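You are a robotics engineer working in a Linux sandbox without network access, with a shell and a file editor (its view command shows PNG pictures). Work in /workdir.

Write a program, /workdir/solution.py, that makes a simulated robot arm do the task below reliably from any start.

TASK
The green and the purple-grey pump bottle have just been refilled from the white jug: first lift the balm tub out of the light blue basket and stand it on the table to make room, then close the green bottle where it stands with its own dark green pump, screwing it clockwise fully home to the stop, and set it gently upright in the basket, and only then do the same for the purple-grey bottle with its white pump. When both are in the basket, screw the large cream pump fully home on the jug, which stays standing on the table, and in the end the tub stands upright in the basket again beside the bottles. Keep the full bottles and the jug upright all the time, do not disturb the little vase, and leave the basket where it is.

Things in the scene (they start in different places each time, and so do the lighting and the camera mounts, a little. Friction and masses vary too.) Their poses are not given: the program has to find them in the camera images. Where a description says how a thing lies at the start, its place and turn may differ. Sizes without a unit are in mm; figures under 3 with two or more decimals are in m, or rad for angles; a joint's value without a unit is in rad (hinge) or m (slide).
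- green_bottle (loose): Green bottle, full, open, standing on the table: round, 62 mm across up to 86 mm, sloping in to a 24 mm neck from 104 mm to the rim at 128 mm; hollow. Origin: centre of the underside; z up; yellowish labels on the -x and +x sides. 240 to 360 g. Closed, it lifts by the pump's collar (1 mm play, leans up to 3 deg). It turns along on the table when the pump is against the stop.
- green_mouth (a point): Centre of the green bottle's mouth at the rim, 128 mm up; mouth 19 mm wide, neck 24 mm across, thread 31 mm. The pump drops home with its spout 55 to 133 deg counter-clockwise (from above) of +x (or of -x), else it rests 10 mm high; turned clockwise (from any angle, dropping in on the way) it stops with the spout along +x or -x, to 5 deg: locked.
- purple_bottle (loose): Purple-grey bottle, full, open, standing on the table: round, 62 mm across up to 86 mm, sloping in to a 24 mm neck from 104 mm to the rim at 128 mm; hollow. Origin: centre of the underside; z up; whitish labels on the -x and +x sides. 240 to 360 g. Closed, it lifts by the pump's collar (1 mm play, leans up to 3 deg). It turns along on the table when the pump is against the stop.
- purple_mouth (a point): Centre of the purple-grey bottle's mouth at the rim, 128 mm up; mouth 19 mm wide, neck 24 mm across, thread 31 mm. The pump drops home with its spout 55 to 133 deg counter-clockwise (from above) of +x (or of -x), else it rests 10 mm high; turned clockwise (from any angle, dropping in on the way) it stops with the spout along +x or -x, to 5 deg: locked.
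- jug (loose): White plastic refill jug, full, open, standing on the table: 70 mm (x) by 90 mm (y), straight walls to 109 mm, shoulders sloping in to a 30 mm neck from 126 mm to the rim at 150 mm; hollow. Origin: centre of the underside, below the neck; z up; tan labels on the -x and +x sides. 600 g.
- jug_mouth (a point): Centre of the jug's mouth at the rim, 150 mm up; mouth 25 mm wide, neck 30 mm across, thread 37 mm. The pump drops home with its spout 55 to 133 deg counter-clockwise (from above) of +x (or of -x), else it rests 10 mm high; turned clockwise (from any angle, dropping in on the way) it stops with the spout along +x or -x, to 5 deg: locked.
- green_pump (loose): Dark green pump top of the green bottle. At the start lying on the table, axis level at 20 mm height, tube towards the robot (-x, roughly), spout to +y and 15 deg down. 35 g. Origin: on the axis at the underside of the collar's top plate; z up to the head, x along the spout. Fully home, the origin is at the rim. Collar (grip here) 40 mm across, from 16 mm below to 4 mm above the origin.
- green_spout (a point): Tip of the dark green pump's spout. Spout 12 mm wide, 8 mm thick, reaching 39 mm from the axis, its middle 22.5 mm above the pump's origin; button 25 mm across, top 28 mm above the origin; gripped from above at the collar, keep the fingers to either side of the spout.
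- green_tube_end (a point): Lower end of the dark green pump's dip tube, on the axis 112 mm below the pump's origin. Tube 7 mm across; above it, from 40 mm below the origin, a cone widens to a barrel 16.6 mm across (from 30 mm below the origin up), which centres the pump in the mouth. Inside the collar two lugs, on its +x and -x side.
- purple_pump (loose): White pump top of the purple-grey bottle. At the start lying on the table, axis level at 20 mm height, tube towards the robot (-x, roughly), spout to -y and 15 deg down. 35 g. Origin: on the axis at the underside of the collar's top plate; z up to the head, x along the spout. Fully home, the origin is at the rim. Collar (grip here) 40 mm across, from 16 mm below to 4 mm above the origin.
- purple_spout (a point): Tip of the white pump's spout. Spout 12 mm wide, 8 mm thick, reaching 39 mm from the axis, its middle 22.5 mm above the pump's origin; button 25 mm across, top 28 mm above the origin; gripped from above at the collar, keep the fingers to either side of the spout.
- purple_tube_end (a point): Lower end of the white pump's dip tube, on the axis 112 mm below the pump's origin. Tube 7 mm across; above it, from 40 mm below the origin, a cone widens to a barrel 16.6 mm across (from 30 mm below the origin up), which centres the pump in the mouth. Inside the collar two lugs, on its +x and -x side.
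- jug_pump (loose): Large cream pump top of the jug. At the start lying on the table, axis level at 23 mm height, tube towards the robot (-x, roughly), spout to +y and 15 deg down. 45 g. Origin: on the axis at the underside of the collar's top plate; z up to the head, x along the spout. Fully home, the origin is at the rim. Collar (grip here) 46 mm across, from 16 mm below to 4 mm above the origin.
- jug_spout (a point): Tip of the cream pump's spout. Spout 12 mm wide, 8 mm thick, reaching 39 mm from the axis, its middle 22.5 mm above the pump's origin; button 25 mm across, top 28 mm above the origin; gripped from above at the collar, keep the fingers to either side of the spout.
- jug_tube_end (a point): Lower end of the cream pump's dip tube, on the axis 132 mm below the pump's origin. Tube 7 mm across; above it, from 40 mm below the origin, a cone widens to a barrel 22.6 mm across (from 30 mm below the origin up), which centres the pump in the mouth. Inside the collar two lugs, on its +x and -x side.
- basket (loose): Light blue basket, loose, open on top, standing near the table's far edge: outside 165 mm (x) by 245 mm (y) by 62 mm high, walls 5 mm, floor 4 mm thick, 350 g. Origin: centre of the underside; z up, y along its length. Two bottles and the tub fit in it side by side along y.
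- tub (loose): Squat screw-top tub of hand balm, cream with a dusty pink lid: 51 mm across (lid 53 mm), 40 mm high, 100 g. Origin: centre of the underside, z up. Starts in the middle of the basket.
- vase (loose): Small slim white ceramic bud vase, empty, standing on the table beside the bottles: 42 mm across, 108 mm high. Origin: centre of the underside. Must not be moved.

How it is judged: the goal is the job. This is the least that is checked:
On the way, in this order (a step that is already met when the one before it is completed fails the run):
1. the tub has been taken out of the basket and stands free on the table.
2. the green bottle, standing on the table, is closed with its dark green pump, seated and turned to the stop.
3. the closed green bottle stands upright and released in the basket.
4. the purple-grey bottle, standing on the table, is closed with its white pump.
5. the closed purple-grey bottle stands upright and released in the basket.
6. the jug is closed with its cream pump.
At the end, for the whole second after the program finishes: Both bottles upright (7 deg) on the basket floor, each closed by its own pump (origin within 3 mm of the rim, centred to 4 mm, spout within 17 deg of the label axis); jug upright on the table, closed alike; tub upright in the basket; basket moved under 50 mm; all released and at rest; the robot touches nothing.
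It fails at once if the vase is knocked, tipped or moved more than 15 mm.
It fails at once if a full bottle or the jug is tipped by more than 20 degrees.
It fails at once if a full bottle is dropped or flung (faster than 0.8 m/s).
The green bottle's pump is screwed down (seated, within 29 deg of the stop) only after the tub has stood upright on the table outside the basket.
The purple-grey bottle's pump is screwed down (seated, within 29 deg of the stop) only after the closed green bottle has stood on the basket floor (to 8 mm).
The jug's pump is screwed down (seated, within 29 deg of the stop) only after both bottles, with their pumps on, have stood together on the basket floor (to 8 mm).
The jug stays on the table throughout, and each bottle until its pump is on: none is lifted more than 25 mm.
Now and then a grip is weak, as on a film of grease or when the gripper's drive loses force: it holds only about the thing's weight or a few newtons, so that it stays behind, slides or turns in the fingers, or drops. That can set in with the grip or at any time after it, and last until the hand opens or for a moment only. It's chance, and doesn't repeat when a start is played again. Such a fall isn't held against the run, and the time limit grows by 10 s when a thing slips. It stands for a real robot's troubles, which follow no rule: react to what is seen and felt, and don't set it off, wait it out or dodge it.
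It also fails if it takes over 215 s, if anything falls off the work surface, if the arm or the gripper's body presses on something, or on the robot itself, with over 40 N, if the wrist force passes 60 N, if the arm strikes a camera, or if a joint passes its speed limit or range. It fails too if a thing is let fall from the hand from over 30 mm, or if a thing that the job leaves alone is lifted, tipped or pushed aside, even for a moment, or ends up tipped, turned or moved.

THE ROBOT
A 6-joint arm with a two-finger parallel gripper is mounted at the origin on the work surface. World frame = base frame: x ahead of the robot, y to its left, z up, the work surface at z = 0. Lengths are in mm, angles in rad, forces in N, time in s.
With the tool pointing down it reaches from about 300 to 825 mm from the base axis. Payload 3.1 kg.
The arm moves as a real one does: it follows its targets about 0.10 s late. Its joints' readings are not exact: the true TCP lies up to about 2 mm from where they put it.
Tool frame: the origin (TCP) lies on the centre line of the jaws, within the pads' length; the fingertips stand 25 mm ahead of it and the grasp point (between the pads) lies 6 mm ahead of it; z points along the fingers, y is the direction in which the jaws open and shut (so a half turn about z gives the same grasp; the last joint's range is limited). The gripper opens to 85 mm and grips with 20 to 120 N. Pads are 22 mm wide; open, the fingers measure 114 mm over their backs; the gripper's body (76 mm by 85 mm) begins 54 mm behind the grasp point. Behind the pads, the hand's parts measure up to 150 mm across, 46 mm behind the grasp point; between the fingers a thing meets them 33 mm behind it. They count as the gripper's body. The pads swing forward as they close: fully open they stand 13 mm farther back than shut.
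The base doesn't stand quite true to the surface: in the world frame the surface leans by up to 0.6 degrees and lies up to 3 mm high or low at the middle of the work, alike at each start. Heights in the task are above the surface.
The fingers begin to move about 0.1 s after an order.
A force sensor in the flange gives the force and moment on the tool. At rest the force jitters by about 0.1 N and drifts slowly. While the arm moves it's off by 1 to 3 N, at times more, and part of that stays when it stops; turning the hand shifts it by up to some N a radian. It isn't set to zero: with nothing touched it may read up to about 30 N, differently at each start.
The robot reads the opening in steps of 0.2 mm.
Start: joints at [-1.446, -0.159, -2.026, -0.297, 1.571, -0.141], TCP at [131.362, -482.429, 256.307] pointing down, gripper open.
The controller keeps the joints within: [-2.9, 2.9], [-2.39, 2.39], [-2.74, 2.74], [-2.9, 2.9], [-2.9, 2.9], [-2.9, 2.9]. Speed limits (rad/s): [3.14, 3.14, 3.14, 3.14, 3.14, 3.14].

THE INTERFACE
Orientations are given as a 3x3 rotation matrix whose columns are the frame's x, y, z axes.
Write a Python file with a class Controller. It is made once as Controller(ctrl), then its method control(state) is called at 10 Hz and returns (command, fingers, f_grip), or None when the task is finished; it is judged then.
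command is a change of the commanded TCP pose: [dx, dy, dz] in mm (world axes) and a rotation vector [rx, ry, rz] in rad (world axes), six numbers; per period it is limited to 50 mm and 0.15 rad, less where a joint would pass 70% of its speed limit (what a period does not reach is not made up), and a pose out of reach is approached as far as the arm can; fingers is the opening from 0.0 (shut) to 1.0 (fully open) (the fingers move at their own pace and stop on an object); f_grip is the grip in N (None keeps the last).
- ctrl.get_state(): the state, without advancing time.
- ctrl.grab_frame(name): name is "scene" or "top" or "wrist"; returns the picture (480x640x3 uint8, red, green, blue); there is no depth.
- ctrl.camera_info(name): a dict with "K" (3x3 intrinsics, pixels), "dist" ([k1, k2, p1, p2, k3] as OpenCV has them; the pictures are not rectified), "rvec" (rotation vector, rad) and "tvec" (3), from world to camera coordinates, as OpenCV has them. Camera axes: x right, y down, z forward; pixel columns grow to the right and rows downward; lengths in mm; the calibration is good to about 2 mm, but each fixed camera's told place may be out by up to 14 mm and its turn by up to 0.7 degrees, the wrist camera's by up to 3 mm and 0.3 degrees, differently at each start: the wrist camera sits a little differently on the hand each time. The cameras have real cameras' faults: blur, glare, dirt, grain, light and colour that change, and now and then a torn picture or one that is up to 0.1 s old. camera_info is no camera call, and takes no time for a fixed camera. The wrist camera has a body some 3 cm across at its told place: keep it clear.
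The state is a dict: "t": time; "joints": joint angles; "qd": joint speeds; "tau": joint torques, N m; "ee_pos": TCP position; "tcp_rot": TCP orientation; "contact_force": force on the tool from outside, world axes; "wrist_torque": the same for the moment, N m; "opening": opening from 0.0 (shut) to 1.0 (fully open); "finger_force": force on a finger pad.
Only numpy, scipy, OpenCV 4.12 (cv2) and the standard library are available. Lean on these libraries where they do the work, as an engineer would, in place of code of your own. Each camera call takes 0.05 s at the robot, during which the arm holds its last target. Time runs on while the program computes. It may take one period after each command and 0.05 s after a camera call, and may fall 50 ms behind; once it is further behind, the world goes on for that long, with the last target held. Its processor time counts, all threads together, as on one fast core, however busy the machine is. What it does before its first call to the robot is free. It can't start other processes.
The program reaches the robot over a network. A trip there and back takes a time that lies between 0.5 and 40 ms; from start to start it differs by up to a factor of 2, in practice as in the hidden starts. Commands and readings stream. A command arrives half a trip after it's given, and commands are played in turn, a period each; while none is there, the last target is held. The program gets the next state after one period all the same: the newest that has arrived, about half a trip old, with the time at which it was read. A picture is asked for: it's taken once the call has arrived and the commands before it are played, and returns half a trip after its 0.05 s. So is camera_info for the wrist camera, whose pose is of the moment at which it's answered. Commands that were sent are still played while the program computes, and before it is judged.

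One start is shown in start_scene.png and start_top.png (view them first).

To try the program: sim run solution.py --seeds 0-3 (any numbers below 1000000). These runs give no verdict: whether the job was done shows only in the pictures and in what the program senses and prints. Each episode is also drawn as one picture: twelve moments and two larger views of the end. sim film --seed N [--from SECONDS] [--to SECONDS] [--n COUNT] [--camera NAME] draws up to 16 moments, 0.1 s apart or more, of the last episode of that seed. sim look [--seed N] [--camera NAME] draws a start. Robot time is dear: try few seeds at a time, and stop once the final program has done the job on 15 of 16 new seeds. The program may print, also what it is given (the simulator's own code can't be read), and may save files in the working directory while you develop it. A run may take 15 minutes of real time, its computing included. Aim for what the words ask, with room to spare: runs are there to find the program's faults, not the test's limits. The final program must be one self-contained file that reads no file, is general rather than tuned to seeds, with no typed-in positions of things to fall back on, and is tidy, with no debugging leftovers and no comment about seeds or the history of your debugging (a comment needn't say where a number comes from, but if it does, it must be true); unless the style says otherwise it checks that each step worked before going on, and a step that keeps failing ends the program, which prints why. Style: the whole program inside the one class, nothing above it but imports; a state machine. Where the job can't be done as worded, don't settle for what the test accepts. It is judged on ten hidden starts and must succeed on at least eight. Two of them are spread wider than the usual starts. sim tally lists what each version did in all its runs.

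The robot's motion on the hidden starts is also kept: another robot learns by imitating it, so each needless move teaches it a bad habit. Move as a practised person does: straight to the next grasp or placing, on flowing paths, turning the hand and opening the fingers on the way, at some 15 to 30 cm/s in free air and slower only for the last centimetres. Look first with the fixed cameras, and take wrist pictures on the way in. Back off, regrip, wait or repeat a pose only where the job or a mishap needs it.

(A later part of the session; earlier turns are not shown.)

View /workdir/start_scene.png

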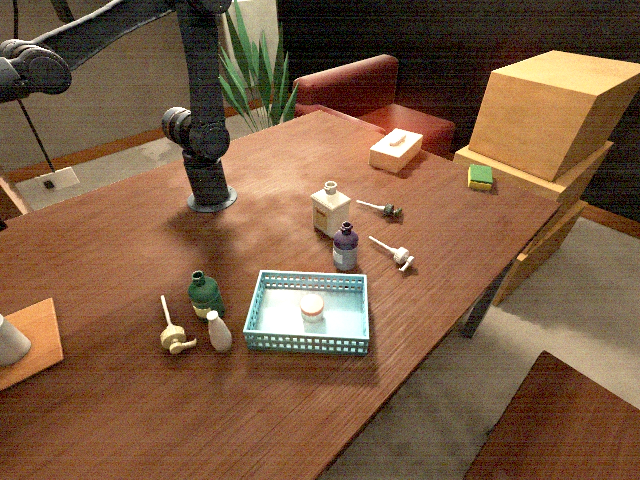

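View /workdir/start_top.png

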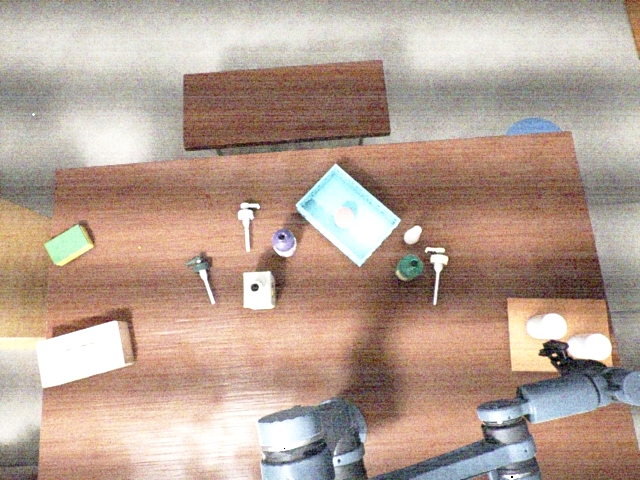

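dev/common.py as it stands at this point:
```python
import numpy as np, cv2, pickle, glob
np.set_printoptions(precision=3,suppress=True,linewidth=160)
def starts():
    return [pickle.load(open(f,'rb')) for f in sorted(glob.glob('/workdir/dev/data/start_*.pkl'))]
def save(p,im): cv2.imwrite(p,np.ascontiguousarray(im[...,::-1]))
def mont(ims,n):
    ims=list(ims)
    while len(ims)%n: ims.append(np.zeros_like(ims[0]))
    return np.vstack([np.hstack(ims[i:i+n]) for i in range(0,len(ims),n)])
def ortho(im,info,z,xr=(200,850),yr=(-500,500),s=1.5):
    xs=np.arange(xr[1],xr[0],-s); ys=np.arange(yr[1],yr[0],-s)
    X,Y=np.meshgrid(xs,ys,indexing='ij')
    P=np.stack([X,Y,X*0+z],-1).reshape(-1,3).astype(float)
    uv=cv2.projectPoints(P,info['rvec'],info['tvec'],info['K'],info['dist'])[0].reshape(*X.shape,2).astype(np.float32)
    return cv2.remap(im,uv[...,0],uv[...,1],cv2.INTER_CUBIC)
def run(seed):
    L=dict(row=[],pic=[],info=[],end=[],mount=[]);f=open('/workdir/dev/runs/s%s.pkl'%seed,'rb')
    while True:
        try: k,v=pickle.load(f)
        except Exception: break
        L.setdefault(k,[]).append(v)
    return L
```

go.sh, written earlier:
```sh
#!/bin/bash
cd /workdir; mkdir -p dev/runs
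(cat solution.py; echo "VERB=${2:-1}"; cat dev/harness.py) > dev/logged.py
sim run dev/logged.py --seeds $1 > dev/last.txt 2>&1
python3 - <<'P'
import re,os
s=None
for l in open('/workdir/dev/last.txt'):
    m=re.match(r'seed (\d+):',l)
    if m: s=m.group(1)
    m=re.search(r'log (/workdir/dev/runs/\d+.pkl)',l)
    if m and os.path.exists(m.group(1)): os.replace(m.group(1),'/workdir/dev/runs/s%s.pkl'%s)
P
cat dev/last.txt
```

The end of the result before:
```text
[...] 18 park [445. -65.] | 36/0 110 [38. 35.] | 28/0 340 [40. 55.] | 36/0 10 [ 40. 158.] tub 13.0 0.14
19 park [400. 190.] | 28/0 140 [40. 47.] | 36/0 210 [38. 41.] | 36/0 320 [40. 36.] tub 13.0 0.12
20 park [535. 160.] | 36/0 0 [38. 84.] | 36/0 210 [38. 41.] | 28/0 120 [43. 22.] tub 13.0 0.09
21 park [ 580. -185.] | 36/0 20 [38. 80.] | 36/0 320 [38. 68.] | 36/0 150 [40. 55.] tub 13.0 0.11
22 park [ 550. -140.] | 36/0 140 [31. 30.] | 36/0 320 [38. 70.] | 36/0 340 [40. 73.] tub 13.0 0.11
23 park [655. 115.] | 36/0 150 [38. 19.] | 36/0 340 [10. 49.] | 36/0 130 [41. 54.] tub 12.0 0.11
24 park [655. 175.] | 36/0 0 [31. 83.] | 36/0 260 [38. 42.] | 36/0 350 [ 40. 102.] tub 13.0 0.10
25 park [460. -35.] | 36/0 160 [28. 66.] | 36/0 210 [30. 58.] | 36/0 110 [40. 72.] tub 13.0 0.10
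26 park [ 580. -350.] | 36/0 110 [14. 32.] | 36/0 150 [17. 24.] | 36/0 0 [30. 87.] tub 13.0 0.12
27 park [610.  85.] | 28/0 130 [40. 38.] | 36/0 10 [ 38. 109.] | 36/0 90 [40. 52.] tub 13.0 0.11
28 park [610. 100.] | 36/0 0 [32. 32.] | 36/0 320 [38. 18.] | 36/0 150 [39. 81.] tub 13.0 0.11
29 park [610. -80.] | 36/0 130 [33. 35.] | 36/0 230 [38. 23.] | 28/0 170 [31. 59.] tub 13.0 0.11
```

```bash
cd /workdir; time dev/go.sh 0-3
```

```text
seed 0: ran (22.83 s, 3.1 s of it while the program computed)
  peaks (forces smoothed over 0.04 s; joint_speed as a share of its limit): {'wrist_N': 12.98, 'joint_speed': 0.47}
  printed:
    log /workdir/dev/runs/1799220881081492850.pkl
    0.0 survey
    3.7 overview
        fit green 0.78 d=[-10.   -2.5] 0.0
        fit purple 0.70 d=[4.5 2.5] 0.0
        fit jug 0.47 d=[7.5 4. ] 0.8
        fit green_pump 0.65 d=[1.5 5. ] 0.8
        fit jug_pump 0.59 d=[6.5 8. ] 1.5
    6.5 pick_tub
        fit tub 0.62 d=[5. 4.] 0.0
        fit green_pump 0.55 d=[-3.5 -2.5] -0.8
    10.0 place_tub
        plan tilt 28 roll 0 head 140 room [21. 61.]
    12.8 pick_pump
        fit green_pump 0.69 d=[ 2.5 -1.5] 0.0
        plan tilt 28 roll 0 head 140 room [23. 61.]
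    16.5 insert
    Stopped in insert (green): blocked at 37.34107919805234
    21.3 done
    END 21.3 jobs left ['green', 'purple', 'jug', 'tub_in']
seed 1: ran (94.23 s, 2.01 s of it while the program computed)
  peaks (forces smoothed over 0.04 s; joint_speed as a share of its limit): {'wrist_N': 10.9, 'joint_speed': 0.47}
  printed:
    log /workdir/dev/runs/1799220881731138422.pkl
    0.0 survey
    2.8 overview
        fit green 0.70 d=[  4.5 -10.5] 0.0
        fit purple 0.75 d=[-0.5 -0.5] 0.0
        fit jug 0.69 d=[-2.  -0.5] 0.8
    5.7 pick_tub
        fit tub 0.93 d=[1.5 2. ] 0.0
        fit basket 0.73 d=[5.  3.5] 0.7
    9.4 place_tub
        plan tilt 28 roll 0 head 130 room [17. 33.]
    12.9 pick_pump
        fit green_pump 0.64 d=[-2.5 -3.5] 1.5
        plan tilt 28 roll 0 head 130 room [17. 33.]
    16.5 insert
    22.7 regrip
    26.9 screw
    36.3 stow
        plan tilt 36 roll 0 head 230 room [36. 26.]
    40.0 pick_pump
        fit purple_pump 0.51 d=[-4.5  1.5] 1.5
        plan tilt 36 roll 0 head 230 room [34. 26.]
    43.7 insert
    50.2 regrip
    55.1 screw
    60.8 stow
        plan tilt 36 roll 0 head 10 room [ 40. 158.]
    63.8 pick_pump
        fit jug_pump 0.36 d=[-5. -2.] -0.7
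        plan tilt 36 roll 0 head 10 room [ 40. 158.]
    68.7 insert
    75.3 regrip
    79.6 screw
    83.3 pick_tub
        fit tub 0.76 d=[0. 0.] 0.0
    87.9 place_tub
    91.2 finish
    92.6 done
    END 92.6 jobs left []
seed 2: ran (89.35 s, 1.14 s of it while the program computed)
  peaks (forces smoothed over 0.04 s; joint_speed as a share of its limit): {'wrist_N': 11.32, 'joint_speed': 0.53}
  printed:
    log /workdir/dev/runs/1799220882578016110.pkl
    0.0 survey
    1.8 overview
        fit green 0.72 d=[-12.   -1.5] 0.0
        fit purple 0.73 d=[-1.  1.] 0.0
        fit jug 0.51 d=[-1.5 -3. ] -1.5
        fit vase 0.90 d=[-1.5  2. ] 0.0
    4.5 pick_tub
        fit tub 0.91 d=[0.  0.5] 0.0
    8.1 place_tub
        plan tilt 36 roll 0 head 330 room [12. 37.]
    10.9 pick_pump
        fit green_pump 0.66 d=[ 1.  -5.5] 0.0
        plan tilt 36 roll 0 head 330 room [10. 37.]
    14.6 insert
    21.1 regrip
    27.5 screw
    33.2 stow
        plan tilt 28 roll 4 head 210 room [ 6. 30.]
    37.0 pick_pump
        fit purple_pump 0.81 d=[-3.5  2. ] 2.2
        plan tilt 28 roll 4 head 210 room [ 4. 30.]
    41.0 insert
    48.3 regrip
    52.8 screw
    56.4 stow
        plan tilt 36 roll 0 head 120 room [40. 89.]
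    60.1 pick_pump
        fit jug_pump 0.81 d=[-4. -8.] -1.5
        plan tilt 36 roll 0 head 120 room [40. 89.]
    64.7 insert
    70.6 regrip
    74.8 screw
    80.3 pick_tub
        fit tub 0.50 d=[ 0.5 -1.5] 0.0
    83.5 place_tub
    86.3 finish
    87.7 done
    END 87.7 jobs left []
seed 3: ran (91.76 s, 1.43 s of it while the program computed)
  peaks (forces smoothed over 0.04 s; joint_speed as a share of its limit): {'wrist_N': 15.27, 'joint_speed': 0.45}
  printed:
    log /workdir/dev/runs/1799220881818601829.pkl
    0.0 survey
    2.1 overview
        fit green 0.73 d=[-7.  9.] 0.0
        fit purple 0.76 d=[ 0.5 -1. ] 0.0
        fit jug 0.78 d=[3.  1.5] 0.0
        fit green_pump 0.71 d=[3.  3.5] 0.8
    5.0 pick_tub
        fit tub 0.92 d=[2. 1.] 0.0
    8.2 place_tub
        plan tilt 36 roll 0 head 10 room [29. 61.]
    11.3 pick_pump
        fit green_pump 0.72 d=[ 0.5 -1. ] 0.8
        plan tilt 36 roll 0 head 10 room [30. 61.]
    15.3 insert
    21.7 regrip
    27.9 screw
    33.1 stow
        plan tilt 36 roll 0 head 340 room [38. 26.]
    36.7 pick_pump
        fit purple_pump 0.88 d=[-0.5  0. ] 0.0
        plan tilt 36 roll 0 head 340 room [38. 26.]
    40.5 insert
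    47.6 regrip
    52.0 screw
    55.6 stow
        plan tilt 36 roll 0 head 330 room [40. 51.]
    59.4 pick_pump
        fit jug_pump 0.85 d=[-1.5 -3.5] -1.5
        plan tilt 36 roll 0 head 330 room [40. 51.]
    63.9 insert
    70.4 regrip
    76.8 screw
    82.7 pick_tub
        fit tub 0.36 d=[ 0. -2.] 0.0
        fit vase 0.85 d=[1.5 1.5] 0.0
    85.8 place_tub
    88.8 finish
    90.2 done
    END 90.2 jobs left []
seed 0 drawn, picture: /workdir/pics/film_38_0.png
seed 1 drawn, picture: /workdir/pics/film_38_1.png
seed 2 drawn, picture: /workdir/pics/film_38_2.png
seed 3 drawn, picture: /workdir/pics/film_38_3.png
4 run

real	7m0.684s
user	0m0.172s
sys	0m0.040s
```

View /workdir/pics/film_38_1.png

```bash
cd /workdir/dev; cat > plot.py <<'E'
from common import *
import sys
def plot(L,states,out):
    R=L['row'];segs=[];cur=None
    for i,r in enumerate(R):
        if (r['state'],r['job'])!=cur: cur=(r['state'],r['job']);segs.append([cur,i,i])
        segs[-1][2]=i
    tiles=[]
    for (s,j),a,b in segs:
        if s not in states: continue
        rr=R[max(a-6,0):b+4];im=np.full((400,640,3),255,np.uint8);t=np.array([r['st']['t'] for r in rr]);x=(t-t[0])*60
        F=np.array([r['st']['contact_force'] for r in rr]);M=np.array([r['st']['wrist_torque'] for r in rr]);F=F-F[:3].mean(0);M=M-M[:3].mean(0)
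        z=np.array([r['st']['ee_pos'][2] for r in rr]);q=np.array([r['st']['joints'][5] for r in rr])
        for y in range(0,400,40): cv2.line(im,(0,y),(640,y),(225,225,225) if y!=240 else (120,120,120))
        for xx in range(0,640,60): cv2.line(im,(xx,0),(xx,400),(235,235,235))
        for v,col in((F[:,0]*20,(255,190,190)),(F[:,1]*20,(170,230,170)),(F[:,2]*20,(0,0,255)),(M[:,2]*800,(255,0,0)),((z-z[-5])*4,(0,0,0)),((q-q[0])*40,(200,150,0)),(np.array([r['st']['finger_force'] for r in rr])*2,(200,0,200))):
            cv2.polylines(im,[np.c_[x,240-v].astype(np.int32)],False,col,1,cv2.LINE_AA)
        cv2.putText(im,'%s %s t0=%.1f zend=%.1f'%(s,j,t[0],z[-5]),(5,390),0,.6,(0,0,0));im[:,-1]=0;im[-1]=0;tiles.append(im)
    return tiles
if __name__=='__main__':
    T=[]
    for s in sys.argv[2:]: T+=plot(run(s),sys.argv[1].split(','),0)
    save('a.png',mont(T,3))
E
python3 plot.py screw 1 2 3; cp a.png b.png; python3 plot.py insert 1 2 3 0
```

View /workdir/dev/b.png

View /workdir/dev/a.png

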